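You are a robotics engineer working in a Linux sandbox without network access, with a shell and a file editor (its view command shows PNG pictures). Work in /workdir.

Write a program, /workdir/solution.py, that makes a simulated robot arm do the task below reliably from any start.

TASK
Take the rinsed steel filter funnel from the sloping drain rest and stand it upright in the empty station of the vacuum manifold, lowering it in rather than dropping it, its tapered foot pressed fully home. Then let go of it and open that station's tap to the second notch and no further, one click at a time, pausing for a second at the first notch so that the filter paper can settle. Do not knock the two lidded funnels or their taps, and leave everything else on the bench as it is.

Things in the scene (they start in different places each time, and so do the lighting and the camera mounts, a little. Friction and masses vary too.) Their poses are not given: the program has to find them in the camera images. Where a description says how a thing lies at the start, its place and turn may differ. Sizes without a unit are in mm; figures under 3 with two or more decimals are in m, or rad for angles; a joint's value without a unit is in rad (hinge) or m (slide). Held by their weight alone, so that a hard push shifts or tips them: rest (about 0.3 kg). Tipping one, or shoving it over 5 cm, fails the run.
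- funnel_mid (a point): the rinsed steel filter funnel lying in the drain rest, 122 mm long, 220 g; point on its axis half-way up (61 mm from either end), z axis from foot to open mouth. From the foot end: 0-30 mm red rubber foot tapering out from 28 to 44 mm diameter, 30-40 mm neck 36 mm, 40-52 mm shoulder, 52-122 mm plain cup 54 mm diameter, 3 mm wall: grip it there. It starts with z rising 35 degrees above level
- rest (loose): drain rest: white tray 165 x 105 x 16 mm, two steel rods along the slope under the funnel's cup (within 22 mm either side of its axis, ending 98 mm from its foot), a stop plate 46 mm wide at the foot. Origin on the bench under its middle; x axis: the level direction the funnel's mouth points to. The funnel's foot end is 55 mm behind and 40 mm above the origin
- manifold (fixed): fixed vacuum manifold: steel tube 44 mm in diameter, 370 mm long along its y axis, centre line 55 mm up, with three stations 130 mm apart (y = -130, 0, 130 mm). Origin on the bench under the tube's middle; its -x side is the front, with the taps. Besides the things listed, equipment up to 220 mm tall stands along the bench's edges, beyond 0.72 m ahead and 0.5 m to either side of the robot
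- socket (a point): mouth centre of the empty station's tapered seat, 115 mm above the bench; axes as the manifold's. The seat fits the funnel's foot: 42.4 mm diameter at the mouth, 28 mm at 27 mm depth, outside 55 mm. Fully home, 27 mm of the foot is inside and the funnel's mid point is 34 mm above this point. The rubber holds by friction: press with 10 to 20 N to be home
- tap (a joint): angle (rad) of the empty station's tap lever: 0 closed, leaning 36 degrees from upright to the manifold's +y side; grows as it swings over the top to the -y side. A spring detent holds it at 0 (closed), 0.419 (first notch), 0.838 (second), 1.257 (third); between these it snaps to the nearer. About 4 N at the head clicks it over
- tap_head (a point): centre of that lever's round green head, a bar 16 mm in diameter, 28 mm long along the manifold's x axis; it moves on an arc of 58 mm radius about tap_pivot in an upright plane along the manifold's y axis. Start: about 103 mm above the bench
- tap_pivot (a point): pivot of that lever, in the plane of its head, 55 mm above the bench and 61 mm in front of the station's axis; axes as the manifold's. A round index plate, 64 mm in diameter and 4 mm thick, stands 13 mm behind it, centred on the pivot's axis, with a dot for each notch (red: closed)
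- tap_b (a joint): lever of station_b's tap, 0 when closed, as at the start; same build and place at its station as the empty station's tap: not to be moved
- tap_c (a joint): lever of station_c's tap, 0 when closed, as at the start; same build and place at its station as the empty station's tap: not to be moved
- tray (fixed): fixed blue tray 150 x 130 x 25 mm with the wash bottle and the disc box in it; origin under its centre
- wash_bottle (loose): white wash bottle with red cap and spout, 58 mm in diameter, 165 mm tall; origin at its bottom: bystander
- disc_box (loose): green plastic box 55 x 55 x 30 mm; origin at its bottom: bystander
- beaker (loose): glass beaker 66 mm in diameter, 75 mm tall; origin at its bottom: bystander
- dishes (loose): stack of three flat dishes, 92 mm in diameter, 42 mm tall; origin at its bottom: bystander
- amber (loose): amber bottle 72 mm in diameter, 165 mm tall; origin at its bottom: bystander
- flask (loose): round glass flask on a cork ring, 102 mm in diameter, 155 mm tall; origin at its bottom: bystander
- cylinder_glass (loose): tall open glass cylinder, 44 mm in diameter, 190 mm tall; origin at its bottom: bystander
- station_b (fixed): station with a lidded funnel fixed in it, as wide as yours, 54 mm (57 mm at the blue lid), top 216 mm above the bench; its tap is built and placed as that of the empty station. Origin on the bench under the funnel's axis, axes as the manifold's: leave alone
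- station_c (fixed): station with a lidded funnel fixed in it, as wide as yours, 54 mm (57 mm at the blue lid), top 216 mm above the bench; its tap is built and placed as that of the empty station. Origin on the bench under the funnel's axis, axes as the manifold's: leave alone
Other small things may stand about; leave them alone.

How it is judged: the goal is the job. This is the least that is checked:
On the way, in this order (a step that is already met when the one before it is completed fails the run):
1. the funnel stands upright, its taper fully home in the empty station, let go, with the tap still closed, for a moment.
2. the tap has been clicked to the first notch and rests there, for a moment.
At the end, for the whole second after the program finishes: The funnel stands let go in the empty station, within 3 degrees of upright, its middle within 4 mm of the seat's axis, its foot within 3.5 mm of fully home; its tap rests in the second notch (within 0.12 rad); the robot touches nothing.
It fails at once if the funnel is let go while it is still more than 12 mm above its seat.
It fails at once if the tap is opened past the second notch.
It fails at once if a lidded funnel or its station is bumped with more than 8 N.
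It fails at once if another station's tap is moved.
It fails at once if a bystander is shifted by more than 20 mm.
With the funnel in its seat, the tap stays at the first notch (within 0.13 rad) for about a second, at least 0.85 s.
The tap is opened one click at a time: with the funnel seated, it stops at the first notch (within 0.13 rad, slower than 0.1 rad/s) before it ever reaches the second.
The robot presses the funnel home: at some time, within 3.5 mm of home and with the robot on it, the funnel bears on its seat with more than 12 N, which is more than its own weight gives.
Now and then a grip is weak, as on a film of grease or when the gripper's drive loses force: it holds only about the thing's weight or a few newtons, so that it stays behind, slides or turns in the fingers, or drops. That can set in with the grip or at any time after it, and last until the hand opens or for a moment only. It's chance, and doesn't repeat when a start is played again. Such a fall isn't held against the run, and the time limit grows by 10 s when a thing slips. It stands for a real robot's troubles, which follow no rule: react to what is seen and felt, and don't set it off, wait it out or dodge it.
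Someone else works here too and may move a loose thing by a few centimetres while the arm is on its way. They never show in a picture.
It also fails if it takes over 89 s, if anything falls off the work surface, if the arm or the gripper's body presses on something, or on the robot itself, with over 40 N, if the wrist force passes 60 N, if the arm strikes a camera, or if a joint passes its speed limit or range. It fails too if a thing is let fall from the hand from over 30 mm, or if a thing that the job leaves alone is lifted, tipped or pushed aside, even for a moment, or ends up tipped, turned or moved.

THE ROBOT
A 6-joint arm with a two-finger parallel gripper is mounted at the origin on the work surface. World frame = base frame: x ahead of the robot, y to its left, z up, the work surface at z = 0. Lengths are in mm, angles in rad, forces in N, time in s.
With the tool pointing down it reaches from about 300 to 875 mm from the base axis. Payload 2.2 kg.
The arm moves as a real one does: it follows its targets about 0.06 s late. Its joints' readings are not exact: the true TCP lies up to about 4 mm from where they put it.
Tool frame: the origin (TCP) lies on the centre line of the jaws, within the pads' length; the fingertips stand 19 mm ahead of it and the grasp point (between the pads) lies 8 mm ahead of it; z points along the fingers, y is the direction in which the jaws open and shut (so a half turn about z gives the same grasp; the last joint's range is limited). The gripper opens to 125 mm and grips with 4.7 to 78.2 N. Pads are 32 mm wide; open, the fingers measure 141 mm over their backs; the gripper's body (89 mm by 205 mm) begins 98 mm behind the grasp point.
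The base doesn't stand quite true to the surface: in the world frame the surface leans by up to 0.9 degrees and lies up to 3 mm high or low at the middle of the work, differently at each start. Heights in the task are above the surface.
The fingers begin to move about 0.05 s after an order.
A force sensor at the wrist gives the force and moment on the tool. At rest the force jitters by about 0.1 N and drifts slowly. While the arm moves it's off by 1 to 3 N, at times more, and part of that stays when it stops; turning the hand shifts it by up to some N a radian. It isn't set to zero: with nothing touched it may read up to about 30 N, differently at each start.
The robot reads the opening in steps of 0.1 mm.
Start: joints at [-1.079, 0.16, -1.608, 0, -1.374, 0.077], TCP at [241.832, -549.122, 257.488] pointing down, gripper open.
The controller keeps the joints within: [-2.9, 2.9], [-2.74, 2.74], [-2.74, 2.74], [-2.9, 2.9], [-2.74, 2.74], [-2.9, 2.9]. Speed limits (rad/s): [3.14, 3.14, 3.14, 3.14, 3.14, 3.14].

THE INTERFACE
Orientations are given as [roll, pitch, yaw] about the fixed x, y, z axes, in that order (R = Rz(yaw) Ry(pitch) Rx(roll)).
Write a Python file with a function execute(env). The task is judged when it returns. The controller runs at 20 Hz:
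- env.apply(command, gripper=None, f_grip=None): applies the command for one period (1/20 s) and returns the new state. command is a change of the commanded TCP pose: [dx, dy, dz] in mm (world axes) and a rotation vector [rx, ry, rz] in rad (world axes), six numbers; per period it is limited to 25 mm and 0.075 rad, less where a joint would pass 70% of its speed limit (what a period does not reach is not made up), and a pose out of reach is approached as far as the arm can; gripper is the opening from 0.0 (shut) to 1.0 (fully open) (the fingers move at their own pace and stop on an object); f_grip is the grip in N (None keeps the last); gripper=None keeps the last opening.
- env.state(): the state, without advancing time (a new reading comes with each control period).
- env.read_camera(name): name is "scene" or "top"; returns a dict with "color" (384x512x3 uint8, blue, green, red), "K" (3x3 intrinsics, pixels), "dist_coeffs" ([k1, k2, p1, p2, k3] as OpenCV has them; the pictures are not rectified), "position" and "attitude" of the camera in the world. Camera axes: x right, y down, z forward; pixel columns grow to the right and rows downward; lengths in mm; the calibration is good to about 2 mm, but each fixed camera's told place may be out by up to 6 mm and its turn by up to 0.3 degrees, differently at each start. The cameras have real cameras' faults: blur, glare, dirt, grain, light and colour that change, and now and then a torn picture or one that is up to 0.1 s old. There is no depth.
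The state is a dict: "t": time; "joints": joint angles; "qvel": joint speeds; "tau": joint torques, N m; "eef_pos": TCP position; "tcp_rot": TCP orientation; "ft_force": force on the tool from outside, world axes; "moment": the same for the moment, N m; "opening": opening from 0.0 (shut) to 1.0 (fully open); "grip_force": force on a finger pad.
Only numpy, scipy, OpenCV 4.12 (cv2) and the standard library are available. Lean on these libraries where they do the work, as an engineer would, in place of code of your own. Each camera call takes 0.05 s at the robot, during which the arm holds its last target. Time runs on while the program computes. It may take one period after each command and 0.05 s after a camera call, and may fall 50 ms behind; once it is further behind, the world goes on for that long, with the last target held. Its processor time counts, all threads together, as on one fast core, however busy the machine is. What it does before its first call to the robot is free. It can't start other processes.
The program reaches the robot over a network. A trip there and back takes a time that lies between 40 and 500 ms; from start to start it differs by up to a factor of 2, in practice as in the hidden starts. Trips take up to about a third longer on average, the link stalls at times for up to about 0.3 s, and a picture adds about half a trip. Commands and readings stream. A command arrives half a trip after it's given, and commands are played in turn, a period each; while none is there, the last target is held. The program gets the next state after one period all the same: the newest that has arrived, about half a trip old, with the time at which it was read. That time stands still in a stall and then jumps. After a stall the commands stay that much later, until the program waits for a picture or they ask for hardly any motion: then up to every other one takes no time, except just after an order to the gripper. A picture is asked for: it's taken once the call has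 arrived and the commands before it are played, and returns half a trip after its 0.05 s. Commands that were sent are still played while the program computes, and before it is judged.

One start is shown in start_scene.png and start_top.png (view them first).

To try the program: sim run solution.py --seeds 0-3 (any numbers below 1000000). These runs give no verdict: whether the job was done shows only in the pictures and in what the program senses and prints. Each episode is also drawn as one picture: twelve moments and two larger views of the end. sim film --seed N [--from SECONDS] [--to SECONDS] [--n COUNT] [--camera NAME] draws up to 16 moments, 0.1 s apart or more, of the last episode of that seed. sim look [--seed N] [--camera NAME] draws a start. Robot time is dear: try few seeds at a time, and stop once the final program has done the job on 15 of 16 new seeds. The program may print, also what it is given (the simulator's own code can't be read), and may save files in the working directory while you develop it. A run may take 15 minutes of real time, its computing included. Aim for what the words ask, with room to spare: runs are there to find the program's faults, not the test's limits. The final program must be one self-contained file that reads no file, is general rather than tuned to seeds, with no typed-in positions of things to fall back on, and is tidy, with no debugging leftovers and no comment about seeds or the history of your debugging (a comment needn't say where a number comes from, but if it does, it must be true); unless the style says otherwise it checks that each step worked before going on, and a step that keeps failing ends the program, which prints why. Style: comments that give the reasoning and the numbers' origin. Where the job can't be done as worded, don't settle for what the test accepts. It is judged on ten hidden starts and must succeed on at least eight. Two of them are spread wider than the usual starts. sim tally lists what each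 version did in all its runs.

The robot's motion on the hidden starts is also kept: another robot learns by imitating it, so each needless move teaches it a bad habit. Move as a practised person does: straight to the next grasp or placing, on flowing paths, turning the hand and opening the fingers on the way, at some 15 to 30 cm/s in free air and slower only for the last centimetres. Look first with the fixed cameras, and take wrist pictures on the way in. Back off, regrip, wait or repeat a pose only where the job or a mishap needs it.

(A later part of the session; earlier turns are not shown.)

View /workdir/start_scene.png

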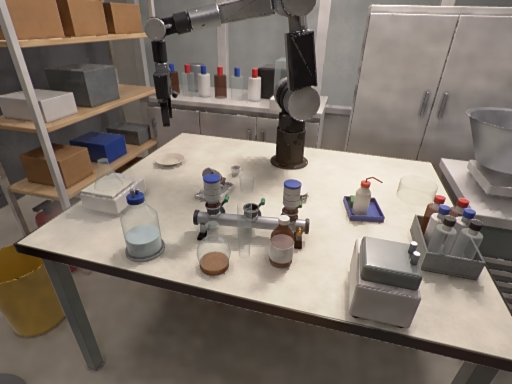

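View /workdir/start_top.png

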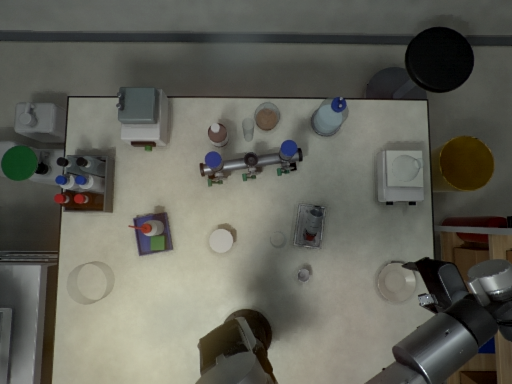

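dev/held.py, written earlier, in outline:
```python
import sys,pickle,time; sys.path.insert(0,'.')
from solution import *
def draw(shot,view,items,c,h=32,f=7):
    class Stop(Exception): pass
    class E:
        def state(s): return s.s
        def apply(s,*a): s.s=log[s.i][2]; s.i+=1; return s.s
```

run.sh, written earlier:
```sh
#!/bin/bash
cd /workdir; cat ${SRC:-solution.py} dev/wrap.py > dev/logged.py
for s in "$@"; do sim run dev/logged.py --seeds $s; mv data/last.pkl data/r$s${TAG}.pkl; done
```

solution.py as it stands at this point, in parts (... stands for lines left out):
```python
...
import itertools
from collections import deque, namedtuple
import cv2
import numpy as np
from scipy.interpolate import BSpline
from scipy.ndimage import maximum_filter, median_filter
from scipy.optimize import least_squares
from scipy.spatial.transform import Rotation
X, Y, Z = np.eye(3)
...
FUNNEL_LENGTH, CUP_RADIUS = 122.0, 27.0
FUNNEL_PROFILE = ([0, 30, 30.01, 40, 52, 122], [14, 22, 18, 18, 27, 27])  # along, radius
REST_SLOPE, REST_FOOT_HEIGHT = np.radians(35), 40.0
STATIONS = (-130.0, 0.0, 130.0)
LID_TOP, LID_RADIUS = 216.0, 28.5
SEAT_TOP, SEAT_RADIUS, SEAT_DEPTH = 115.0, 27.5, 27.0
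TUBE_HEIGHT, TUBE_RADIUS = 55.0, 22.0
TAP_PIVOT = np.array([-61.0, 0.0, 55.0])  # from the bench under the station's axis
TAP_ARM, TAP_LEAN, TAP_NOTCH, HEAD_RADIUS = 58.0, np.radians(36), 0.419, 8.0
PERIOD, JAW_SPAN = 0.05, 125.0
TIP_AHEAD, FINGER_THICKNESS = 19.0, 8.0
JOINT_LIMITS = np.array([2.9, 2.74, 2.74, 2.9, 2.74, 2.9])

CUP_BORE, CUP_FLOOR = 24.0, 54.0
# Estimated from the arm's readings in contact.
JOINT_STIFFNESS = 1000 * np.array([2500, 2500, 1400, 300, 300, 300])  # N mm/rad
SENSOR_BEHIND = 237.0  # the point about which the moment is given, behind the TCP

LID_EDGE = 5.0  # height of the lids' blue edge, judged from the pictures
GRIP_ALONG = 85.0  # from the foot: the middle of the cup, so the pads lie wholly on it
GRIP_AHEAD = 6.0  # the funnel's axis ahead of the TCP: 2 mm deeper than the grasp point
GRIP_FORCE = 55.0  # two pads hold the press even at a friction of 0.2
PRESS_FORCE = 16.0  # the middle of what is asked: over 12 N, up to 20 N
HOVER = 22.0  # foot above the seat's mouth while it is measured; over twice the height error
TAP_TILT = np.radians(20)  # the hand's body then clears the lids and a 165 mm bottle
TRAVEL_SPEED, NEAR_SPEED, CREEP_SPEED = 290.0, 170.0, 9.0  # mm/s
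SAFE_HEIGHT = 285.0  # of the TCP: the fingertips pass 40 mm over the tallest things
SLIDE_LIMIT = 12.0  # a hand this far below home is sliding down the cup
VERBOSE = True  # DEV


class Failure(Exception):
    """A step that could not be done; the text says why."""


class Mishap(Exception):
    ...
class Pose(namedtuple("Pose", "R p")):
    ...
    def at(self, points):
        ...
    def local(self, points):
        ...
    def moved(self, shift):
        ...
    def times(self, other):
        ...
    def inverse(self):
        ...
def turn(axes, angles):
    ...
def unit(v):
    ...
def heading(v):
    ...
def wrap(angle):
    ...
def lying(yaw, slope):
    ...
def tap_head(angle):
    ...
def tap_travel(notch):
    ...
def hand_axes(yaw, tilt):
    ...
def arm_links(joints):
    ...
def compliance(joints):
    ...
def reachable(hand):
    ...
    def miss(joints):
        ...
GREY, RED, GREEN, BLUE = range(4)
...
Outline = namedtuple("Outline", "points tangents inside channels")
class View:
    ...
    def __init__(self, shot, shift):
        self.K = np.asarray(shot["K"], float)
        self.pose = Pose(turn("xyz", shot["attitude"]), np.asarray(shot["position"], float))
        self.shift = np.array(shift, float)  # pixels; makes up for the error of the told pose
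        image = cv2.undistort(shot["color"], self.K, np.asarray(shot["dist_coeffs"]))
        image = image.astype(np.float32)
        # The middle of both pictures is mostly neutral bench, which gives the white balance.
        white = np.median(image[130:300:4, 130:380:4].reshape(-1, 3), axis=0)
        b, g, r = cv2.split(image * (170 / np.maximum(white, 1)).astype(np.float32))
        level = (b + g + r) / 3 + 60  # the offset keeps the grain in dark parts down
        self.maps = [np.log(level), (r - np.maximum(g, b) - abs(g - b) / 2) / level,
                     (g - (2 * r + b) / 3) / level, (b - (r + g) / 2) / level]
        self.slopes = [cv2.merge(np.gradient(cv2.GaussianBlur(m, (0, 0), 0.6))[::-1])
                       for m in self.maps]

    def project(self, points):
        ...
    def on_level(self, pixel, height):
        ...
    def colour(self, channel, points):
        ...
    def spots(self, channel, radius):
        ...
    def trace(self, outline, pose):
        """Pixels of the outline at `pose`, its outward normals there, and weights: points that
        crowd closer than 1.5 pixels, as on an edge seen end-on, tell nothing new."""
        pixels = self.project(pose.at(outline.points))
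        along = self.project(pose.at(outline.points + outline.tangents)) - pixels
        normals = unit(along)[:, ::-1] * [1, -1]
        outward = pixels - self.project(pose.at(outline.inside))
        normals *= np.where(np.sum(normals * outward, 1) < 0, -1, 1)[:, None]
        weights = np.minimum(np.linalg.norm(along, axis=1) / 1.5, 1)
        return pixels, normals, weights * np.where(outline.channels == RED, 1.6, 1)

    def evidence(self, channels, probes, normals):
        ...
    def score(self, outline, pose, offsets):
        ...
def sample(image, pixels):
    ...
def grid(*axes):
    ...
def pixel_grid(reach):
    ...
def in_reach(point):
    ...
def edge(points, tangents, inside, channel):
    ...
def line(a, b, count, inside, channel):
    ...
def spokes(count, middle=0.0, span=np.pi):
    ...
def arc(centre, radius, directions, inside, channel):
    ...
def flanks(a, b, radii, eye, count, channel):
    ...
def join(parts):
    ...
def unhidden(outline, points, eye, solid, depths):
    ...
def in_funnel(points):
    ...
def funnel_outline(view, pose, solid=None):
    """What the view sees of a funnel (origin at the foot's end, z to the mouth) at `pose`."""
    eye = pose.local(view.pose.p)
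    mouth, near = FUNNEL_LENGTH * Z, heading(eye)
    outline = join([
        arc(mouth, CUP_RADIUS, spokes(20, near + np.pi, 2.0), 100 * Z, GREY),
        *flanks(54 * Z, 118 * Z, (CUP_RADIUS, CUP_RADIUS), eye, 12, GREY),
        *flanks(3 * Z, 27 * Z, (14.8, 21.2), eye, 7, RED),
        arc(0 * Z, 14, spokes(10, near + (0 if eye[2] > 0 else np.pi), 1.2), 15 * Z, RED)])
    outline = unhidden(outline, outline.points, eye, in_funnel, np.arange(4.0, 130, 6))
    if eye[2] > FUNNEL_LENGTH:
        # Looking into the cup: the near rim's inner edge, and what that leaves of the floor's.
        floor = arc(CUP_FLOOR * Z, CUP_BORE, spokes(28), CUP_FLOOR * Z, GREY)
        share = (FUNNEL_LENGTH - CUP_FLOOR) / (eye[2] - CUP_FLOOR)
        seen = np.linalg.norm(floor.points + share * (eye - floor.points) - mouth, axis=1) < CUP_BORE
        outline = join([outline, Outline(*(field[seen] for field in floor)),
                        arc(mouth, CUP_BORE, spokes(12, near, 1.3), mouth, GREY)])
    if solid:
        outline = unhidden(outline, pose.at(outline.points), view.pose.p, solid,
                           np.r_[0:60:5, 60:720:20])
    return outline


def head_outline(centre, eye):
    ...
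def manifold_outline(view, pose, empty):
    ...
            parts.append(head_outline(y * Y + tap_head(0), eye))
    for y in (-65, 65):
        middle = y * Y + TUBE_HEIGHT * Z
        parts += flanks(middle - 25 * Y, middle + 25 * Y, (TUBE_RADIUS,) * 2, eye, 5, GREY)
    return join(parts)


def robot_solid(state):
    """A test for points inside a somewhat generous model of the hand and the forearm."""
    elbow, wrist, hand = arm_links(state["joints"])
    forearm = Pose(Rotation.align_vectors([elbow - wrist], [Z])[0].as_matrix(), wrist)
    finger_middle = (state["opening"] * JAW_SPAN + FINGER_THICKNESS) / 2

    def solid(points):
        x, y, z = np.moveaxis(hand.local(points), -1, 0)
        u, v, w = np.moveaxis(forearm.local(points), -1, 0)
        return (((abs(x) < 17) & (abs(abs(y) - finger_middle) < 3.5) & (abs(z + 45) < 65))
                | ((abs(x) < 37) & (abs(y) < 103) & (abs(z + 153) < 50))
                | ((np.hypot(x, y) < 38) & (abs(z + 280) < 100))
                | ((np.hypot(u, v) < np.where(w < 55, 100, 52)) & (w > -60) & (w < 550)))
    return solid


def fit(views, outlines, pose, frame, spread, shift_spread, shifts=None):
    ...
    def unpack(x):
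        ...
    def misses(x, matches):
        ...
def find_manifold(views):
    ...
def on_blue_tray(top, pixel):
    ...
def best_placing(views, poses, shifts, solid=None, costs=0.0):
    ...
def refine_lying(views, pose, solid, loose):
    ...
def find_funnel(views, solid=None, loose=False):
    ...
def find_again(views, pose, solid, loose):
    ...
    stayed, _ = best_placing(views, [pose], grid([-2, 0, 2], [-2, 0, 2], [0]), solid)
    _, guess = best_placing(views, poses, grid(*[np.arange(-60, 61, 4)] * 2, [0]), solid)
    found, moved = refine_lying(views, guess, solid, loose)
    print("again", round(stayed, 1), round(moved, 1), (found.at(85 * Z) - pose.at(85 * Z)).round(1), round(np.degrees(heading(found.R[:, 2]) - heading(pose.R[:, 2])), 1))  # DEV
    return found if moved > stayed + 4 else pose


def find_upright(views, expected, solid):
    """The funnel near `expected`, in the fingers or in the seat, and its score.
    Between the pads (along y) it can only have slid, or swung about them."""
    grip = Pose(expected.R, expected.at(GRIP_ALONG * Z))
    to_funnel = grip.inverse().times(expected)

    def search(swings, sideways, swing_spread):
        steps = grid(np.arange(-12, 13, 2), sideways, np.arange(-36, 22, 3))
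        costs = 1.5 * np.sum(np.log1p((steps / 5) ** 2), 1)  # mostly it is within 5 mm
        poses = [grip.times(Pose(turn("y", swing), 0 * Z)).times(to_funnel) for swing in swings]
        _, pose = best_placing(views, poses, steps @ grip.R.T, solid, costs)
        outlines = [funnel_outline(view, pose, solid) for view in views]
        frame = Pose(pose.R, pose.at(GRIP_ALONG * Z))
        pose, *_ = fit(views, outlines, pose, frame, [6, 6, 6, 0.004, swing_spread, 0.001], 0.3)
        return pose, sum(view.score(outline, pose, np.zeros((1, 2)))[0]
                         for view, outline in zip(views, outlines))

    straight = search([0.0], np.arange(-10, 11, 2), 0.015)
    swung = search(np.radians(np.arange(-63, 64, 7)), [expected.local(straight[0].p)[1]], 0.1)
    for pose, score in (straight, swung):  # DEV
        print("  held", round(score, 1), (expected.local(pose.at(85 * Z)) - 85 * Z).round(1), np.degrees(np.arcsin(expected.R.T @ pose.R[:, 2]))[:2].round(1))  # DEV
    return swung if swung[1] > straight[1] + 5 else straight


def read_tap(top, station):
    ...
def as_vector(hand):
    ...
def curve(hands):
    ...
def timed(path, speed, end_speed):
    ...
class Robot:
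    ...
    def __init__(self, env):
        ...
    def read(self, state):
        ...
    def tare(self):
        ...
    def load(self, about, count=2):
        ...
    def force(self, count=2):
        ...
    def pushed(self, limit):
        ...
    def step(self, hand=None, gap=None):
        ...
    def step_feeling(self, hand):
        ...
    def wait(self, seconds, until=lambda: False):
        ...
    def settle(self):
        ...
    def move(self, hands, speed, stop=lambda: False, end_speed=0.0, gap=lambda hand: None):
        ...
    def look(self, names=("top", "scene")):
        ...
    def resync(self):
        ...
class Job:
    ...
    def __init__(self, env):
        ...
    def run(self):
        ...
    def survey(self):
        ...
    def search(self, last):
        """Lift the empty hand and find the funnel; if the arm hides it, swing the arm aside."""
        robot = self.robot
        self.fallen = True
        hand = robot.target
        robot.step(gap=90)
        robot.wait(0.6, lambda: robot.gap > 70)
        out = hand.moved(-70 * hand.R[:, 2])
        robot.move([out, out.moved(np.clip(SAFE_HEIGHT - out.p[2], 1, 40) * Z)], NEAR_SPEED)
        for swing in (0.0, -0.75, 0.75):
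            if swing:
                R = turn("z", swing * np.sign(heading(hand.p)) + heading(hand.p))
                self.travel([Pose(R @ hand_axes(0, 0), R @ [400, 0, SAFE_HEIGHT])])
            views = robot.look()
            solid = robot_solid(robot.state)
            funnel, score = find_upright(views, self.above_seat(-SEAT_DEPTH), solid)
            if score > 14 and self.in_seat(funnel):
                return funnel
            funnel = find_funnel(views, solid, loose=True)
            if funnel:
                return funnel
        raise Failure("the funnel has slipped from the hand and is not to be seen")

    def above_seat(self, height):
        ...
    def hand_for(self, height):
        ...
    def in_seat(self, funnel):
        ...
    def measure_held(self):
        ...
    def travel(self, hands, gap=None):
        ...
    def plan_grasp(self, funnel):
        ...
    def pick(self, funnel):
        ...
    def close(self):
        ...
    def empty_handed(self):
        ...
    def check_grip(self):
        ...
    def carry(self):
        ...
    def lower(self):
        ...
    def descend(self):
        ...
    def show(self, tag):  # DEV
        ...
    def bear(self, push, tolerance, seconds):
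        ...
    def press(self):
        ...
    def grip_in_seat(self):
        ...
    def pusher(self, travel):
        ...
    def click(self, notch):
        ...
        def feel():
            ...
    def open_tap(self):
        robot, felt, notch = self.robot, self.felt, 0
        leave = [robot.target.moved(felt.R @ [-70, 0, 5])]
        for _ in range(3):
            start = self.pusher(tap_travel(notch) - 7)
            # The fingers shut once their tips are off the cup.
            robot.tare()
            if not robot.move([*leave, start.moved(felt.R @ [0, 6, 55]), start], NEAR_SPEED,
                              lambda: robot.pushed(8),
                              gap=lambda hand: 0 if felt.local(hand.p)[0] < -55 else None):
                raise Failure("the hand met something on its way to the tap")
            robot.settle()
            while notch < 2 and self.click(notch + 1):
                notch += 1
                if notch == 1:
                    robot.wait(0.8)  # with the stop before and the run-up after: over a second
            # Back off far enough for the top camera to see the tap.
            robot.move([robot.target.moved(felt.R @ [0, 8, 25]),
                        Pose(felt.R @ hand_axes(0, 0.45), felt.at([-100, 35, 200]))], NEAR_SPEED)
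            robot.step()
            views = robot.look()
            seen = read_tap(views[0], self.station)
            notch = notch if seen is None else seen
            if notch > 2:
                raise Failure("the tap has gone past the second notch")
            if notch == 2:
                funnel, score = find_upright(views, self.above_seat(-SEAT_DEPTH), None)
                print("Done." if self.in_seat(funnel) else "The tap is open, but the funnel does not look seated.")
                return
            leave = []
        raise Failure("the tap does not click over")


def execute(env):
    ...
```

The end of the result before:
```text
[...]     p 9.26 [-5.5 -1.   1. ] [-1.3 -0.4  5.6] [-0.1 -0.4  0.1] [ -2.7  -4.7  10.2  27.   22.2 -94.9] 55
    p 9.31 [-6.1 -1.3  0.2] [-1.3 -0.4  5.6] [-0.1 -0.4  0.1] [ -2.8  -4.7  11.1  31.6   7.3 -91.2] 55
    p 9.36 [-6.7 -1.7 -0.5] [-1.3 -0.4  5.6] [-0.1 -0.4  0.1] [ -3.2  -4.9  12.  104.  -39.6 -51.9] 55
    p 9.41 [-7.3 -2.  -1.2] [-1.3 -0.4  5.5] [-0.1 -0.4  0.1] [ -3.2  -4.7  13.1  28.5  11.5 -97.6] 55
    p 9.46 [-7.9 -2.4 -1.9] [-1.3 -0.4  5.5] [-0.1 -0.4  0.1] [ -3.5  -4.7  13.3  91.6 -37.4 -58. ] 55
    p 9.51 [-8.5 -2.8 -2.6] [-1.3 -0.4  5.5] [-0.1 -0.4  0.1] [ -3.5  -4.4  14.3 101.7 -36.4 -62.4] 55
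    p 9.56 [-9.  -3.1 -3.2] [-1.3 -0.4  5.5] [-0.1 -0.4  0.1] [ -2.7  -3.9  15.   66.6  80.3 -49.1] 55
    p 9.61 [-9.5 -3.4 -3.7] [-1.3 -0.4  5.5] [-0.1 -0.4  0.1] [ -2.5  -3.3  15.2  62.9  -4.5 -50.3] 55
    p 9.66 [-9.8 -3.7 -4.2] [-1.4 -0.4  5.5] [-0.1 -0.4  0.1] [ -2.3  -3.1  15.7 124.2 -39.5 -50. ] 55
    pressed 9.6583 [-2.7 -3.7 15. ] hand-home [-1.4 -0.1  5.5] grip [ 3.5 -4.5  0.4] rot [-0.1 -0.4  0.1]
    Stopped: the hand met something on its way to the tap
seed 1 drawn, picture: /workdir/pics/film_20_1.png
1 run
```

```bash
cd /workdir; python3 - <<'E'
s=open('solution.py').read()
s=s.replace('''            # The fingers shut once their tips are off the cup.
            robot.tare()
''','''            # The fingers shut once their tips are off the cup.
''').replace("lambda: robot.pushed(8),","lambda: robot.pushed(11),")
open('solution.py','w').write(s)
E
dev/run.sh 2 | cut -c1-220;  sed -i 's/^VERBOSE = True/VERBOSE = False/' solution.py; dev/run.sh 3 4 5 | cut -c1-220
```

```text
seed 2: ran (17.47 s, 0.56 s of it while the program computed)
  peaks (forces smoothed over 0.04 s; joint_speed as a share of its limit): {'wrist_N': 16.45, 'joint_speed': 0.35}
  printed:
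    manifold [501.2  69.4  -0.6] 130.0 [0.63 0.65] [ 0.6 -0.5  1.   1.3]
    funnel [22.9, 9.2, 3.6] [([523.2, 232.4, 38.8], -6, 35, 32.9), ([561.2, 107.0, 39.7], -168, 35, 3.4), ([772.4, 31.3, 40.1], -113, 35, -7.5)]
    again 39.0 38.2 [-0.3 -0.1 -0.4] 0.2
    grip 6.05 54.5 54.36364723052179 [ 0.2 -2.4  2.9]
      held 33.7 [-6.5  3.   0.2] [-0.3  0. ]
      held 33.5 [-6.1  3.7  0.3] [-1.1  0.1]
    d 9.59 [-0.  -0.1 10.5] [ 0.2 -0.1 13.1] [-0. -0.  0.] [  0.1  -0.1   0.2  30.  -18.5  21.4] 54
    d 9.64 [-0.  -0.1 10.1] [-0.  -0.2 11. ] [-0.  0.  0.] [  0.6  -0.3   0.3 134.2 147.3  61.7] 54
    d 9.70 [-0.  -0.1  9.6] [-0.3 -0.1  9.6] [0.  0.1 0. ] [ -0.1   1.1   0.1 -72.7 -26.3 -16.8] 54
    d 9.74 [-0.  -0.1  9.2] [-0.1 -0.1  9.6] [0. 0. 0.] [ -0.1   0.8   0.3 -33.3  57.8 -23.3] 54
    d 9.80 [-0.  -0.1  8.7] [0.2 0.  9.7] [ 0. -0.  0.] [ -0.5   0.7   1.1 -69.4  81.3 -46.9] 54
    d 9.84 [-0.  -0.1  8.3] [0.3 0.  9.6] [ 0. -0.  0.] [ -0.9   0.6   1.3 -23.3  20.3 -10.8] 54
    d 9.89 [-0.  -0.1  7.8] [0.3 0.1 9.2] [ 0.  -0.1  0. ] [  -1.     1.     1.  -121.     1.2  -52.7] 54
    d 9.94 [-0.  -0.1  7.4] [0.2 0.1 8.6] [ 0. -0.  0.] [ -1.3   0.6   1.2  34.5 -42.7  21.6] 54
    d 10.00 [-0.  -0.1  6.9] [0.3 0.2 8.1] [ 0. -0.  0.] [ -1.8   1.4   2.  -89.4 -43.  -47.5] 54
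    d 10.04 [-0.1 -0.1  6.5] [0.3 0.2 7.8] [ 0.  -0.1  0. ] [  -2.1    1.8    2.4 -153.   -31.3  -75.9] 54
    d 10.09 [-0.2  0.   6. ] [0.4 0.2 7.5] [ 0.  -0.1  0. ] [ -2.3   1.4   3.2  -1.2  36.2 -15.4] 54
    d 10.15 [-0.4  0.1  5.6] [0.6 0.2 7.2] [ 0.  -0.1  0. ] [ -3.1   1.4   4.5 -24.3 -74.6 -52.4] 54
    d 10.20 [-0.6  0.1  5.1] [0.7 0.2 7.2] [ 0.  -0.1  0. ] [ -3.9   1.2   6.3  31.1 -97.6 -30.8] 54
    d 10.24 [-0.9  0.2  4.7] [0.9 0.2 7.1] [ 0.  -0.2  0. ] [ -4.4   1.2   7.9  28.5 -91.7 -49.6] 54
    p 10.29 [-1.5 -0.   3.9] [1.  0.2 7.1] [ 0.  -0.2  0. ] [  -5.     1.1    9.1   22.4 -164.9  -50.3] 54
    p 10.35 [-2.1 -0.2  3.2] [1.1 0.1 7. ] [ 0.  -0.3 -0. ] [  -5.9    1.2   11.5   13.2 -219.7  -68.5] 54
    p 10.40 [-2.7 -0.5  2.4] [1.1 0.1 7. ] [ 0.  -0.3 -0. ] [  -6.     1.3   12.6   10.  -222.8  -61. ] 54
    p 10.45 [-3.3 -0.6  1.7] [1.1 0.1 7. ] [ 0.  -0.3 -0. ] [  -6.     1.3   13.6   10.8 -218.2  -73.5] 54
    p 10.50 [-3.8 -0.8  1.1] [1.1 0.1 6.9] [ 0.  -0.3 -0. ] [  -6.1    1.3   14.6   31.  -194.5  -73. ] 54
    p 10.54 [-4.3 -1.   0.5] [1.1 0.1 6.9] [ 0.  -0.3 -0. ] [  -6.1    1.1   15.2   55.3 -189.   -73.6] 54
    p 10.59 [-4.7 -1.1  0. ] [1.1 0.1 6.9] [ 0.  -0.3 -0. ] [  -6.1    0.7   16.5   79.4 -176.3  -44.8] 54
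    p 10.65 [-5.1 -1.2 -0.4] [1.  0.1 6.8] [ 0.1 -0.3 -0. ] [  -6.1    0.4   17.1   64.3 -196.1  -56.2] 54
    pressed 10.65 [-6.1  0.8 15.9] hand-home [1.  0.4 6.8] grip [ 7.5 -2.6  6.6] rot [ 0.1 -0.3 -0. ]
    t 12.50 [-65.3  56.6  99.9] [-0.7 -1.  -0.8]
    t 12.54 [-64.9  56.9 100.2] [-0.9 -0.6  0.2]
    t 12.60 [-64.   57.3 101.2] [-0.5  0.4  0.4]
    t 12.65 [-63.6  56.3 102.2] [-0.5 -0.2  0.4]
    t 12.69 [-63.3  55.3 103.5] [-0.5 -0.3  1.1]
    t 12.75 [-63.1  53.4 105.1] [0.1 0.3 1.2]
    t 12.79 [-63.3  51.9 106. ] [-0.4  0.3  0.9]
    t 12.85 [-63.6  49.8 107.1] [-0.8  0.6  1. ]
    t 12.90 [-63.8  48.1 108.2] [-0.9  0.1  0.5]
    t 12.94 [-63.8  47.2 109. ] [-0.5  1.   0.1]
    t 13.00 [-63.9  45.8 110.4] [-0.2  1.7 -1.1]
    t 13.05 [-63.9  44.5 111.5] [ 0.1  3.1 -1.6]
    t 13.09 [-63.9  43.4 112.4] [ 0.   3.4 -1.8]
    t 13.15 [-63.9  41.6 113.8] [ 0.5  3.4 -1.5]
    t 13.20 [-63.9  39.9 114.9] [-0.6  3.4 -0.4]
    t 13.25 [-63.8  38.2 115.9] [-2.9  4.3  3.4]
    t 13.30 [-63.5  36.2 116.7] [-1.9  3.2  3.2]
    t 13.30 [-63.5  36.2 116.7] [-1.9  3.2  3.2]
    t 13.35 [-63.7  33.  116.5] [-0.1 -0.8  0.3]
    click 1 13.35 [3.8 1.2]
    t 14.20 [-64.5  31.8 115.4] [-0.1 -0.1  0.1]
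    t 14.24 [-64.4  31.9 115.4] [-0.1  0.1  0. ]
    t 14.30 [-64.5  31.9 115.4] [ 0.2  0.6 -0.1]
    t 14.35 [-64.4  31.4 115.8] [-0.8  0.2 -0.7]
    t 14.39 [-63.7  30.5 116.9] [ 0.3 -0.4 -0.2]
    t 14.45 [-63.   28.7 118.2] [0.3 0.5 0.5]
    t 14.50 [-63.3  26.3 118.6] [ 0.  -0.3  0.2]
    t 14.55 [-63.4  24.6 118.9] [-1.   1.8 -0.2]
    t 14.60 [-63.3  22.9 119.4] [-0.8  3.4  0.9]
    t 14.65 [-63.3  21.2 119.9] [-0.7  4.5  0.1]
    t 14.69 [-63.3  19.6 120.3] [-0.8  4.9  1.2]
    t 14.74 [-63.3  17.4 120.7] [-2.   4.9  3.5]
    t 14.80 [-63.2  14.5 121. ] [-1.5  3.   3.2]
    t 14.85 [-63.6  11.1 120.5] [0.7 0.4 0.3]
    t 14.85 [-63.6  11.1 120.5] [0.7 0.4 0.3]
    t 14.89 [-64.8   8.4 119.3] [-0.3 -0.2 -0.3]
    click 2 14.8917 [4.9 0.1]
    tap [-0.012  0.002  0.199 -0.002]
      held 31.7 [ 0.4  1.  -2.7] [-0.5  0. ]
      held 31.6 [ 0.4  0.9 -3. ] [-1.2  0. ]
    Done.
seed 2 drawn, picture: /workdir/pics/film_21_2.png
1 run
seed 3: ran (17.57 s, 0.57 s of it while the program computed)
  peaks (forces smoothed over 0.04 s; joint_speed as a share of its limit): {'wrist_N': 16.22, 'joint_speed': 0.28}
  printed:
    manifold [ 649.1 -254.4   -3.6] -130.0 [0.61 0.67] [ 0.6 -0.9  0.6  1.3]
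    funnel [24.0, 7.0, 5.4] [([500.5, -434.6, 37.6], 19, 35, 33.4), ([547.3, 332.2, 40.8], -112, 35, -1.3), ([626.8, 43.4, 40.1], -121, 35, -2.1)]
    again 13.5 12.3 [6.6 0.3 0.1] -1.8
    grip 5.35 54.1 55.20271961054817 [-0.6  1.  -0.2]
      held 33.5 [ 1.  -6.3  9.4] [-0.1  0. ]
      held 34.4 [ 1.2 -6.5  9.3] [-0.6  0. ]
    pressed 10.4083 [-4.5  3.7 16.8] hand-home [-0.8 -2.8  5.6] grip [-1.8  3.5 -3.8] rot [ 0.2 -0.2  0. ]
    click 1 13.3083 [ 3.8 -0.8]
    click 2 14.9083 [ 3.9 -0.7]
    tap [-0.005  0.041  0.245 -0.001]
      held 32.1 [ 0.2 -1.8  3.8] [-0.8  0. ]
      held 35.2 [ 1.2 -1.4  3.1] [-3.6 -0. ]
    Done.
seed 3 drawn, picture: /workdir/pics/film_22_3.png
1 run
seed 4: ran (16.53 s, 0.54 s of it while the program computed)
  peaks (forces smoothed over 0.04 s; joint_speed as a share of its limit): {'wrist_N': 18.15, 'joint_speed': 0.24}
  printed:
    manifold [637.3 -62.   -1.2] 0.0 [0.66 0.52] [ 0.1 -0.2  0.  -0.6]
    funnel [23.8, 7.4, 7.2] [([286.6, -397.1, 40.6], -19, 35, 42.7), ([570.1, -222.5, 39.9], 85, 35, -0.9), ([370.4, -465.9, 38.4], 43, 35, 6.7)]
    again 19.4 19.8 [-4.6 -5.4 -0.8] -0.2
    grip 3.9417 53.9 54.95473469127319 [-0.1 -2.5  0.2]
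      held 27.6 [-8.4 -1.7 10.1] [-0.2  0. ]
      held 27.7 [-8.4 -1.6 10.2] [-0.5  0. ]
    pressed 9.5167 [-10.5   1.3  15.8] hand-home [ 1.  -1.8  6.3] grip [ 9.3 -0.1 -3.8] rot [ 0.  -0.2  0.1]
    click 1 12.3167 [3.3 0.1]
    click 2 13.9167 [ 4.5 -0.5]
    tap [-0.02  -0.004  0.179 -0.008]
      held 28.7 [3.9 0.5 0.6] [ 0.3 -0. ]
      held 28.8 [3.8 0.3 0.6] [1. 0.]
    Done.
seed 4 drawn, picture: /workdir/pics/film_23_4.png
1 run
seed 5: ran (18.95 s, 0.55 s of it while the program computed)
  peaks (forces smoothed over 0.04 s; joint_speed as a share of its limit): {'wrist_N': 16.35, 'joint_speed': 0.28}
  printed:
    manifold [642.4 -88.3  -2. ] -130.0 [0.61 0.74] [-0.8 -1.  -0.6  0.4]
    funnel [18.4, 2.8, -0.1] [([383.3, 245.3, 40.2], 3, 35, 41.2), ([610.3, -123.6, 39.4], 101, 35, -7.4), ([794.6, 219.5, 40.9], -87, 35, -6.5)]
    again 43.1 42.3 [ 0.4  0.1 -0.7] 0.4
    grip 6.1417 54.5 54.192023356891355 [ 0.4 -1.2  1. ]
      held 37.1 [-7.1 -2.7  6.5] [-0.1  0.1]
      held 37.3 [-7.2 -2.7  6.3] [-0.2  0.1]
    pressed 11.7667 [-6.7  0.8 15.7] hand-home [0.1 3.1 3.5] grip [ 7.2  5.8 -3. ] rot [-0.  -0.2 -0.1]
    click 1 14.6667 [ 3.3 -0.4]
    click 2 16.2667 [ 3.8 -0.4]
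    tap [-0.01   0.034  0.179 -0.021]
      held 37.9 [ 1.9  0.4 -0.4] [-0.1 -0. ]
      held 38.2 [ 1.9  0.4 -0.2] [-0.4 -0. ]
    Done.
seed 5 drawn, picture: /workdir/pics/film_24_5.png
1 run
```

```bash
cd /workdir; dev/run.sh 6 7 8 11 14 35 32 116 | cut -c1-200 | grep -v -e '^1 run' -e printed: -e drawn
```

```text
seed 6: ran (19.75 s, 0.57 s of it while the program computed)
  peaks (forces smoothed over 0.04 s; joint_speed as a share of its limit): {'wrist_N': 17.24, 'joint_speed': 0.27}
    manifold [597.4 -52.1  -2.8] -130.0 [0.67 0.52] [-0.   0.1  0.1  0.3]
    funnel [24.3, 4.5, -1.1] [([402.9, 364.4, 39.0], -5, 35, 43.1), ([564.4, -98.1, 39.2], 96, 35, -5.2), ([777.1, -37.3, 41.1], 163, 35, -7.9)]
    again 40.3 43.9 [-0.2 -1.6  2.3] -0.6
    grip 6.5417 53.9 54.97708391491955 [0.7 0.  2.2]
      held 33.7 [-7.  -2.   3.2] [-0.3 -0. ]
      held 31.8 [-7.3 -2.2  2.4] [-1.4 -0. ]
    pressed 12.4417 [-9.3  2.3 16.3] hand-home [-1.  -0.2  3.1] grip [ 6.   1.8 -0.1] rot [-0.  -0.4 -0. ]
    click 1 15.35 [ 2.9 -0.4]
    click 2 16.9417 [ 3.7 -0.1]
    tap [-0.003  0.016  0.204  0.023]
      held 28.2 [ 2.3 -0.3  2.2] [ 0.4 -0. ]
      held 35.7 [-2.3 -1.5 -0. ] [-6.4 -0. ]
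    Done.
seed 7: ran (20.47 s, 0.55 s of it while the program computed)
  peaks (forces smoothed over 0.04 s; joint_speed as a share of its limit): {'wrist_N': 14.74, 'joint_speed': 0.29}
    manifold [634.9 -25.1  -1.8] 0.0 [0.64 0.6 ] [ 0.4 -1.4  0.3 -0.3]
    funnel [27.5, 7.9, 7.1] [([448.9, 357.0, 41.5], 5, 35, 42.3), ([737.4, -33.8, 41.0], 176, 35, 3.0), ([756.4, 450.1, 41.0], -99, 35, -4.8)]
    again 38.5 36.3 [ 0.9 -0.2  0.6] -0.8
    grip 6.5167 53.9 55.36145915602788 [-0.2 -1.7  0.4]
      held 33.5 [-7.7  0.7  1.4] [ 0.4 -0. ]
      held 32.9 [-7.9  1.   2.4] [1.8 0. ]
    pressed 13.175 [-2.3 -5.7 15.1] hand-home [-1.2  1.3 -1.6] grip [ 6.5  0.6 -2.9] rot [-0.3 -0.4  0.1]
    click 1 16.175 [3.2 0.2]
    click 2 17.775 [3.5 0.3]
    tap [0.005 0.001 0.171 0.001]
      held 32.4 [1.  1.1 3.3] [-0.2 -0. ]
      held 32.4 [1.  1.1 3.1] [-0.7 -0. ]
    Done.
seed 8: ran (18.22 s, 0.59 s of it while the program computed)
  peaks (forces smoothed over 0.04 s; joint_speed as a share of its limit): {'wrist_N': 17.95, 'joint_speed': 0.21}
    manifold [703.7  84.   -2.9] 0.0 [0.66 0.57] [0.2 0.4 0.2 1.7]
    funnel [23.7, 4.2, 4.1] [([343.4, -420.0, 40.0], 1, 35, 35.7), ([823.5, 156.1, 39.9], -158, 35, -8.1), ([673.3, -87.4, 39.8], 31, 35, 1.7)]
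    again 11.0 11.9 [ 0.5  2.5 -0.1] -3.9
    grip 4.6583 53.9 55.30770328401559 [-1.   0.6  0.1]
      held 33.9 [-1.7 -2.2  2.7] [ 0.2 -0. ]
      held 33.8 [-1.8 -2.2  2.7] [0.4 0. ]
    pressed 10.8833 [-7.8 -1.4 16.2] hand-home [-1.2  0.7  4.5] grip [0.6 2.9 1.9] rot [ 0.  -0.4  0.1]
    click 1 13.8833 [ 2.9 -0.1]
    click 2 15.5333 [4.6 0.5]
    tap [ 0.008 -0.     0.241  0.006]
      held 36.6 [2.  2.5 1.8] [-0.7  0. ]
      held 40.0 [2.1 2.5 1.7] [-2.7  0. ]
    Done.
seed 11: ran (17.82 s, 0.53 s of it while the program computed)
  peaks (forces smoothed over 0.04 s; joint_speed as a share of its limit): {'wrist_N': 17.84, 'joint_speed': 0.44}
    manifold [527.2  21.4  -2.5] 130.0 [0.57 0.63] [-0.   0.5 -0.3  1.1]
    funnel [19.7, 1.1, -0.8] [([366.0, -426.5, 39.4], 0, 35, 36.1), ([577.9, 40.4, 40.1], 180, 35, -3.7), ([501.8, 265.1, 39.0], -107, 35, 5.7)]
    again 17.1 16.1 [-3.3 -1.7 -0.2] -1.0
    grip 4.8833 53.9 54.94957684568362 [-0.3 -1.9  0.2]
      held 36.2 [-4.  -2.9  9.2] [-0.2 -0. ]
      held 33.4 [-5.8 -2.8  6.8] [-4.7 -0. ]
    pressed 10.8167 [-9.   0.1 16.1] hand-home [-1.6 -2.9  5.8] grip [ 2.4  0.  -3.4] rot [ 0.1 -0.3  0.1]
    click 1 13.6167 [ 3.7 -0.2]
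    click 2 15.2167 [ 5.  -0.7]
    tap [-0.002 -0.002  0.153 -0.002]
      held 30.9 [-0.4 -1.2  7.3] [ 0.3 -0. ]
      held 31.0 [-0.4 -1.3  7.5] [ 0.7 -0. ]
    Done.
seed 14: ran (17.65 s, 0.53 s of it while the program computed)
  peaks (forces smoothed over 0.04 s; joint_speed as a share of its limit): {'wrist_N': 15.53, 'joint_speed': 0.39}
    manifold [499.1 -72.   -2. ] 0.0 [0.62 0.61] [-0.4  0.1 -0.6  1. ]
    funnel [22.5, 4.3, 0.8] [([380.5, 182.5, 39.5], 22, 35, 41.1), ([563.9, 98.3, 40.2], -178, 35, 0.3), ([818.1, 113.0, 39.8], 162, 35, -7.8)]
    again 43.7 42.0 [-1.4 -1.1 -0.5] -0.1
    grip 5.8417 54.2 54.46892488034564 [ 1.7 -1.7  2. ]
      held 33.5 [-2.5  3.1  2.8] [0.2 0. ]
      held 33.5 [-2.5  3.   2.9] [0.3 0. ]
    pressed 10.7917 [-7.2 -1.4 15.2] hand-home [-0.3  2.   6.1] grip [ 2.3 -1.1  3.3] rot [-0.2 -0.3 -0.1]
    click 1 13.5417 [ 3.5 -0.3]
    click 2 15.0917 [ 4.8 -0.5]
    tap [-0.004  0.002  0.211 -0.004]
      held 37.9 [ 1.3 -0.3  1.3] [-1. -0.]
      held 38.0 [-0.   0.   1.3] [-5.7  0. ]
    Done.
seed 35: ran (18.6 s, 0.44 s of it while the program computed)
  peaks (forces smoothed over 0.04 s; joint_speed as a share of its limit): {'wrist_N': 15.86, 'joint_speed': 0.36}
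    manifold [577.9 194.4  -0.7] 130.0 [0.63 0.51] [-0.7  0.4 -0.5  0. ]
    funnel [27.1, 5.7, -1.4] [([545.4, -385.5, 39.7], 20, 35, 47.3), ([629.9, 233.2, 39.9], -153, 35, 3.2), ([747.8, -26.2, 39.6], -162, 35, -6.3)]
    again 32.1 32.0 [ 0.2 -0.9 -0.5] 1.8
    grip 5.1917 54.2 54.50095279572594 [-0.4 -1.   0.2]
      held 35.5 [ 0.6 -2.7 -2.4] [ 0.  -0.1]
      held 35.5 [ 0.4 -2.6 -2.8] [ 0.4 -0.1]
    pressed 11.5333 [-8.4  0.6 15. ] hand-home [ 0.2 -2.5  1.4] grip [-0.4  0.2  3.8] rot [ 0.1 -0.2  0.1]
    click 1 14.375 [ 3.5 -0.6]
    click 2 15.9833 [ 4.5 -0.3]
    tap [-0.003 -0.006  0.23  -0.005]
      held 31.3 [0.9 0.3 4.1] [-0.6 -0.1]
      held 29.3 [-3.3  1.2  0.3] [-8.3 -0. ]
    Done.
seed 32: ran (19.81 s, 0.55 s of it while the program computed)
  peaks (forces smoothed over 0.04 s; joint_speed as a share of its limit): {'wrist_N': 16.02, 'joint_speed': 0.26}
    manifold [ 6.324e+02 -8.180e+01  2.000e-01] -130.0 [0.59 0.68] [-0.9 -0.9 -0.9 -0.8]
    funnel [9.6, 8.8, 7.0] [([591.6, -121.5, 39.2], 98, 35, 5.3), ([309.2, 472.8, 41.0], -17, 35, 28.4), ([684.3, -123.0, 39.8], 178, 35, 1.1)]
    again 25.3 22.6 [ 4.1 -1.2  0.7] 1.6
    grip 6.55 53.9 54.79585503715498 [-0.7 -0.5  1.3]
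      held 42.3 [-0.7  3.5 12.3] [-0.6  0.1]
      held 42.3 [-0.6  3.7 12.2] [-1.1  0.1]
    pressed 12.6583 [-8.3  1.1 14.8] hand-home [-0.1 -0.5  6.3] grip [ 0.5 -4.  -6. ] rot [ 0.  -0.3 -0.1]
    click 1 15.5583 [ 3.8 -0.3]
    click 2 17.1667 [ 4.9 -0. ]
    tap [-0.002  0.01   0.152 -0.016]
      held 36.2 [ 1.6 -1.9  2. ] [-0.8 -0. ]
      held 37.9 [ 1.7 -1.8  3. ] [-2.6 -0. ]
    Done.
seed 116: ran (19.17 s, 0.53 s of it while the program computed)
  peaks (forces smoothed over 0.04 s; joint_speed as a share of its limit): {'wrist_N': 16.94, 'joint_speed': 0.26}
    manifold [621.1   5.7  -2.6] 0.0 [0.59 0.66] [-0.5 -1.2 -0.3  0.2]
    funnel [7.0, 4.3, -2.1] [([416.0, -322.9, 39.9], 111, 35, -0.1), ([247.3, 366.4, 40.0], 9, 35, 25.3), ([790.5, 183.7, 41.4], -70, 35, -12.5)]
    again 21.7 22.4 [3.6 0.9 0.5] -1.2
    grip 6.275 53.9 54.88079397986439 [ 0.6 -2.1  1.8]
      held 34.2 [-4.4  3.2  1.8] [ 0.1 -0. ]
      held 34.2 [-4.1  3.2  1.9] [ 0.3 -0. ]
    pressed 12.3583 [-7.8 -2.1 15.3] hand-home [ 1.4  1.9 -0.9] grip [ 5.8 -1.3 -2.6] rot [-0.1 -0.2 -0.1]
    click 1 15.0583 [ 3.1 -0.8]
    click 2 16.6 [ 4.2 -0.2]
    tap [0.004 0.007 0.131 0.004]
      held 28.0 [ 2.6 -0.5  0.1] [-0.2 -0. ]
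      held 33.8 [-2.  -0.8 -0.7] [-7.7 -0. ]
    The tap is open, but the funnel does not look seated.
```

```bash
cd /workdir; cat > dev/fin.py <<'E'
import sys; sys.path.insert(0,'dev'); sys.path.insert(0,'.')
from held import *
ims=[]
for n in sys.argv[1:]:
    log,shots=pickle.load(open(f'data/r{n}.pkl','rb'))
    vs=[View(shots[i][1],(0,0)) for i in (0,1)];M,e=find_manifold(vs);sh=[v.shift for v in vs]
    P=Pose(M.R,M.at([0,e,88]));col=[]
    for i in (0,1):
        v=View(shots[-2+i][1],sh[i]);col+=[draw(shots[-2+i][1],v,it,P.at(70*Z),20,8) for it in ([],[(P,funnel_outline(v,P),(0,255,255))])]
    ims.append(np.vstack(col[:2]+col[3:]))
    k=[i for i,l in enumerate(log) if l[1] and abs(l[1]-.64)<.01][-1]
    F=np.array([l[2]['ft_force'] for l in log[k-6:k+40]]);print(n,np.linalg.norm(F-np.median(F,0),axis=1).round(0).astype(int))
cv2.imwrite('pics/a.png',np.hstack(ims))
E
python3 dev/fin.py 116 6 35 14 5 | grep -v manifold
```

View /workdir/pics/a.png

```text
116 [16 16 17 17 17 17 16 15  3  1  1  2  1  2  1  1  1  2  1  2  1  2  1  0  2  1  2  1  2  1  2  1  1  2  1  2  1  2  1  1  0  1  1  1  1  2]
6 [17 17 17 17 17 16 13 12 12  2  1  1  1  1  2  2  2  2  2  2  1  1  1  1  1  1  1  1  2  1  1  1  1  2  1  2  1  1  2  1  1  1  1  1  1  0]
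35 [16 16 16 16 16 15 14 14  1  1  1  0  1  1  1  1  1  2  1  1  2  2  2  2  2  1  2  2  1  1  1  1  1  1  2  1  2  2  1  0  1  1  0  1  1  3]
14 [15 15 15 15 15 15 13 12  3  1  1  1  1  1  1  2  1  0  2  1  1  1  1  2  2  1  0  1  3  2  2  2  2  1  2  1  1  1  1  2  1  1  1  1  1  2]
5 [16 16 16 16 16 16 14 13  5  1  2  1  1  1  2  2  2  2  1  0  0  0  2  2  2  2  2  2  0  1  1  2  2  1  0  1  1  1  2  1  0  1  1  0  1  1]
```

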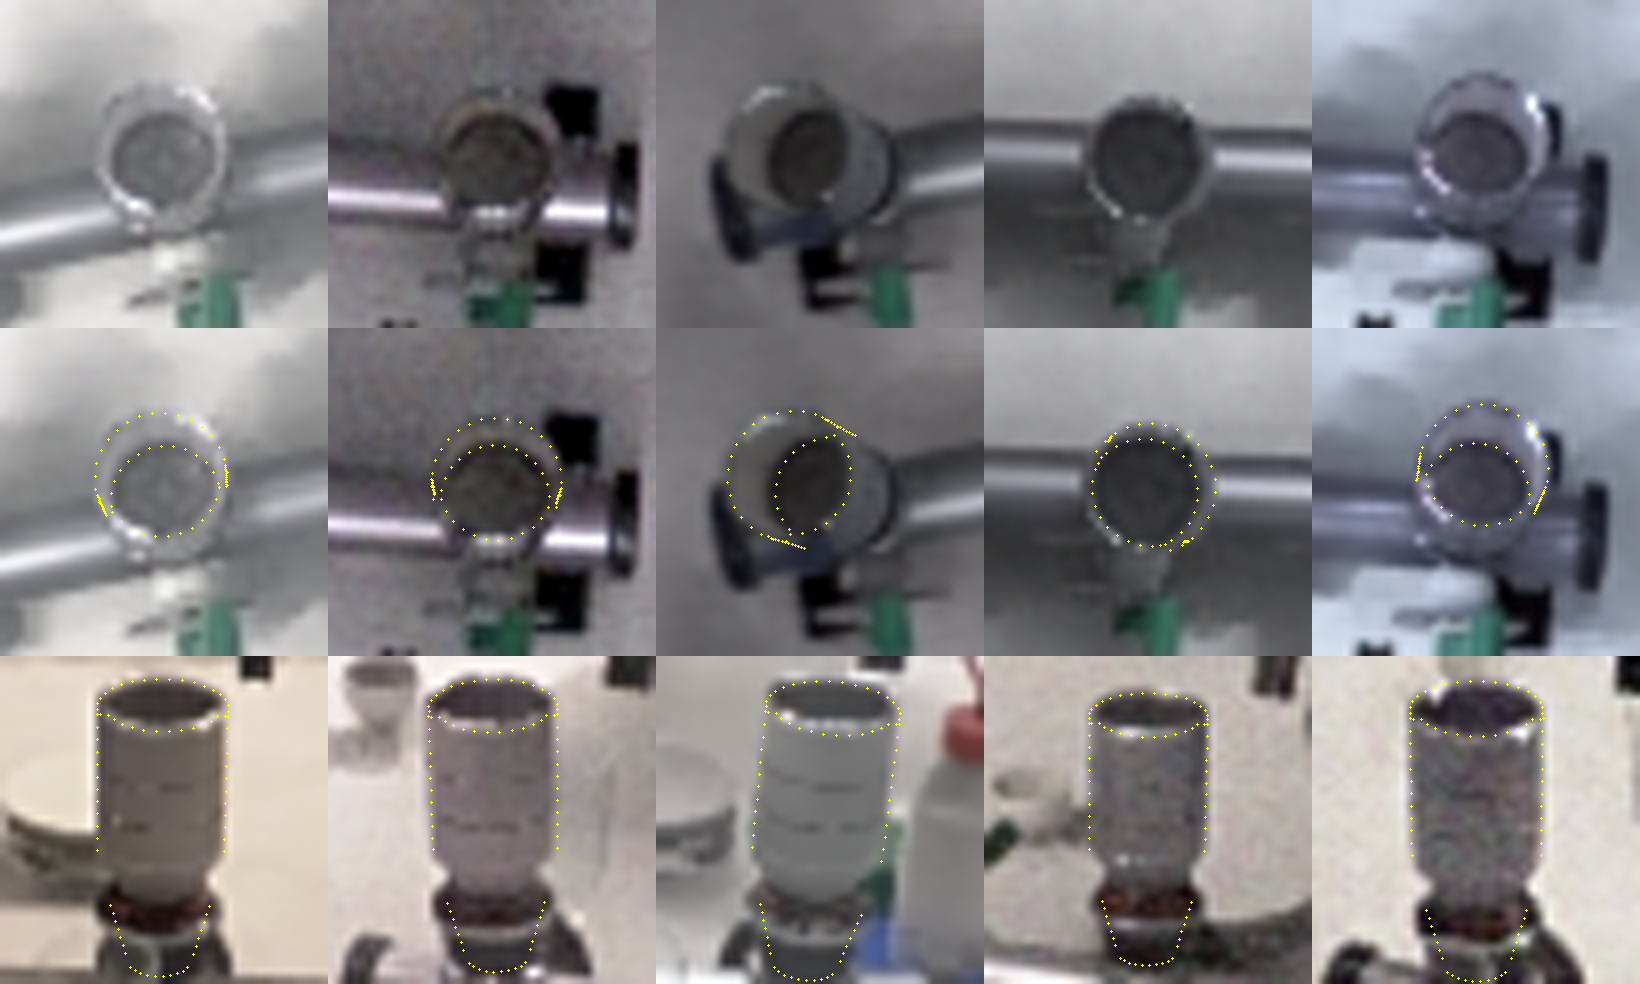

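```bash
cd /workdir; cat > dev/tune.py <<'E'
import sys,pickle,io,contextlib,re; sys.path.insert(0,'.')
import numpy as np
np.set_printoptions(suppress=True,linewidth=200,precision=1,legacy='1.25')
src=open('solution.py').read()
names=[1,2,3,4,5,6,7,8,11,14,35,32,116]
D={n:pickle.load(open(f'data/r{n}.pkl','rb')) for n in names}
def ev(tag,reps,show=False):
    s=src
    for a,b in reps:
        assert a in s,a
        s=s.replace(a,b)
    g={'print':lambda *a:None};exec(s,g);Pose,turn,Z=g['Pose'],g['turn'],g['Z'];E=[]
    for n in names:
        log,shots=D[n]
        vs=[g['View'](shots[i][1],(0,0)) for i in (0,1)];M,e=g['find_manifold'](vs);sh=[v.shift for v in vs]
        st=shots[5][2];H=Pose(turn('xyz',st['tcp_rot']),st['eef_pos']);ex=Pose(M.R,H.at(6*Z)-85*M.R[:,2])
        P,sc=g['find_upright']([g['View'](shots[4+i][1],sh[i]) for i in (0,1)],ex,g['robot_solid'](st))
        k=[i for i,l in enumerate(log) if l[1] and abs(l[1]-.64)<.01][-1];s2=log[k-2][2];H2=Pose(turn('xyz',s2['tcp_rot']),s2['eef_pos'])
        err=M.local(H2.at(H.local(P.p)))-[0,e,88]
        E.append(np.r_[err,np.degrees(ex.R.T@P.R[:,2])[0],sc,M.p[2]])
    E=np.array(E);print(tag,'mean',E.mean(0),'sd',E.std(0),'max',abs(E).max(0)[:4])
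    if show: print(E)
lin=[('''        level = (b + g + r) / 3 + 60  # the offset keeps the grain in dark parts down
        self.maps = [np.log(level), (r - np.maximum(g, b) - abs(g - b) / 2) / level,
                     (g - (2 * r + b) / 3) / level, (b - (r + g) / 2) / level]
        self.slopes = [cv2.merge(np.gradient(cv2.GaussianBlur(m, (0, 0), 0.6))[::-1])
                       for m in self.maps]
''','''        grey = (b + g + r) / 3
        raw = [grey, r - np.maximum(g, b) - abs(g - b) / 2, g - (2 * r + b) / 3, b - (r + g) / 2]
        self.maps = [m / (grey + 60) for m in raw]
        level = cv2.GaussianBlur(grey, (0, 0), 3) + 60
        self.slopes = [cv2.merge([d / level for d in np.gradient(cv2.GaussianBlur(m, (0, 0), 0.6))[::-1]])
                       for m in raw]
''')]
if __name__=='__main__':
  ev('base',[],True)
  for f in (50,58,62): ev('floor%d'%f,[("24.0, 54.0","24.0, %d"%f)])
  ev('lin',lin)
  for f in (58,62): ev('lin floor%d'%f,lin+[("24.0, 54.0","24.0, %d"%f)])
  foot=[("arc(0 * Z, 14,","arc(2 * Z, 13,"),("(14.8, 21.2)","(13.6, 20)")]
  ev('foot',foot); ev('lin foot',lin+foot)
  ev('noredw',[("RED, 1.6, 1","RED, 1.0, 1")])
E
OMP_NUM_THREADS=1 python3 dev/tune.py
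```

```text
base mean [ 0.1 -0.1  4.  -0.1 33.9 -2. ] sd [0.9 1.7 2.7 0.3 3.8 1.1] max [1.8 3.1 6.8 0.5]
[[-0.7 -0.4  5.4 -0.3 26.3 -3.6]
 [ 1.2  0.5  6.8 -0.3 33.7 -2. ]
 [-0.5 -2.5  5.6 -0.2 33.4 -3.3]
 [ 1.2 -1.7  6.3 -0.2 27.7 -1.2]
 [ 0.3  3.1  3.4 -0.1 37.  -1.6]
 [-0.6 -0.2  3.1 -0.3 33.9 -2.4]
 [-0.4  0.8 -1.7  0.4 33.4 -1.8]
 [-0.5  0.7  4.5  0.2 33.8 -2.9]
 [-1.3 -2.7  5.7 -0.2 36.3 -1.9]
 [ 0.2  1.8  6.1  0.2 33.4 -2. ]
 [ 0.6 -2.4  1.4  0.1 35.5 -0.6]
 [ 0.2 -0.4  6.2 -0.5 42.5  0.5]
 [ 1.8  1.8 -0.9  0.1 34.  -2.6]]
floor50 mean [ 0.5 -0.1  4.1 -0.2 33.7 -2. ] sd [0.9 1.8 2.7 0.2 3.8 1.1] max [2.3 3.1 6.8 0.7]
floor58 mean [-0.3 -0.2  3.6  0.  34.  -2. ] sd [0.9 1.7 2.6 0.3 3.8 1.1] max [1.5 3.  6.7 0.7]
floor62 mean [-0.7 -0.3  3.5  0.1 34.1 -2. ] sd [1.  1.7 2.7 0.3 3.8 1.1] max [2.4 2.9 6.6 0.8]
lin mean [ 0.4 -0.4  2.4 -0.2 31.3 -1.8] sd [1.  2.1 2.6 0.3 4.3 1. ] max [2.  3.5 6.6 0.6]
lin floor58 mean [ 0.  -0.4  2.3 -0.1 31.4 -1.8] sd [1.  2.1 2.6 0.3 4.4 1. ] max [2.2 3.5 6.5 0.6]
lin floor62 mean [-0.4 -0.5  2.2  0.  31.6 -1.8] sd [1.1 2.1 2.6 0.3 4.5 1. ] max [3.1 3.5 6.4 0.8]
foot mean [ 0.6 -0.   2.  -0.1 29.2 -2. ] sd [0.8 1.9 2.7 0.3 2.7 1.1] max [1.7 3.8 6.7 0.7]
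lin foot mean [ 0.7 -0.   1.1 -0.2 28.2 -1.8] sd [1.  2.  2.9 0.4 3.7 1. ] max [1.8 3.9 6.5 1.1]
noredw mean [ 0.4 -0.   2.5 -0.1 30.6 -2. ] sd [0.9 1.8 3.1 0.2 3.  1.1] max [1.7 3.5 6.7 0.4]
```

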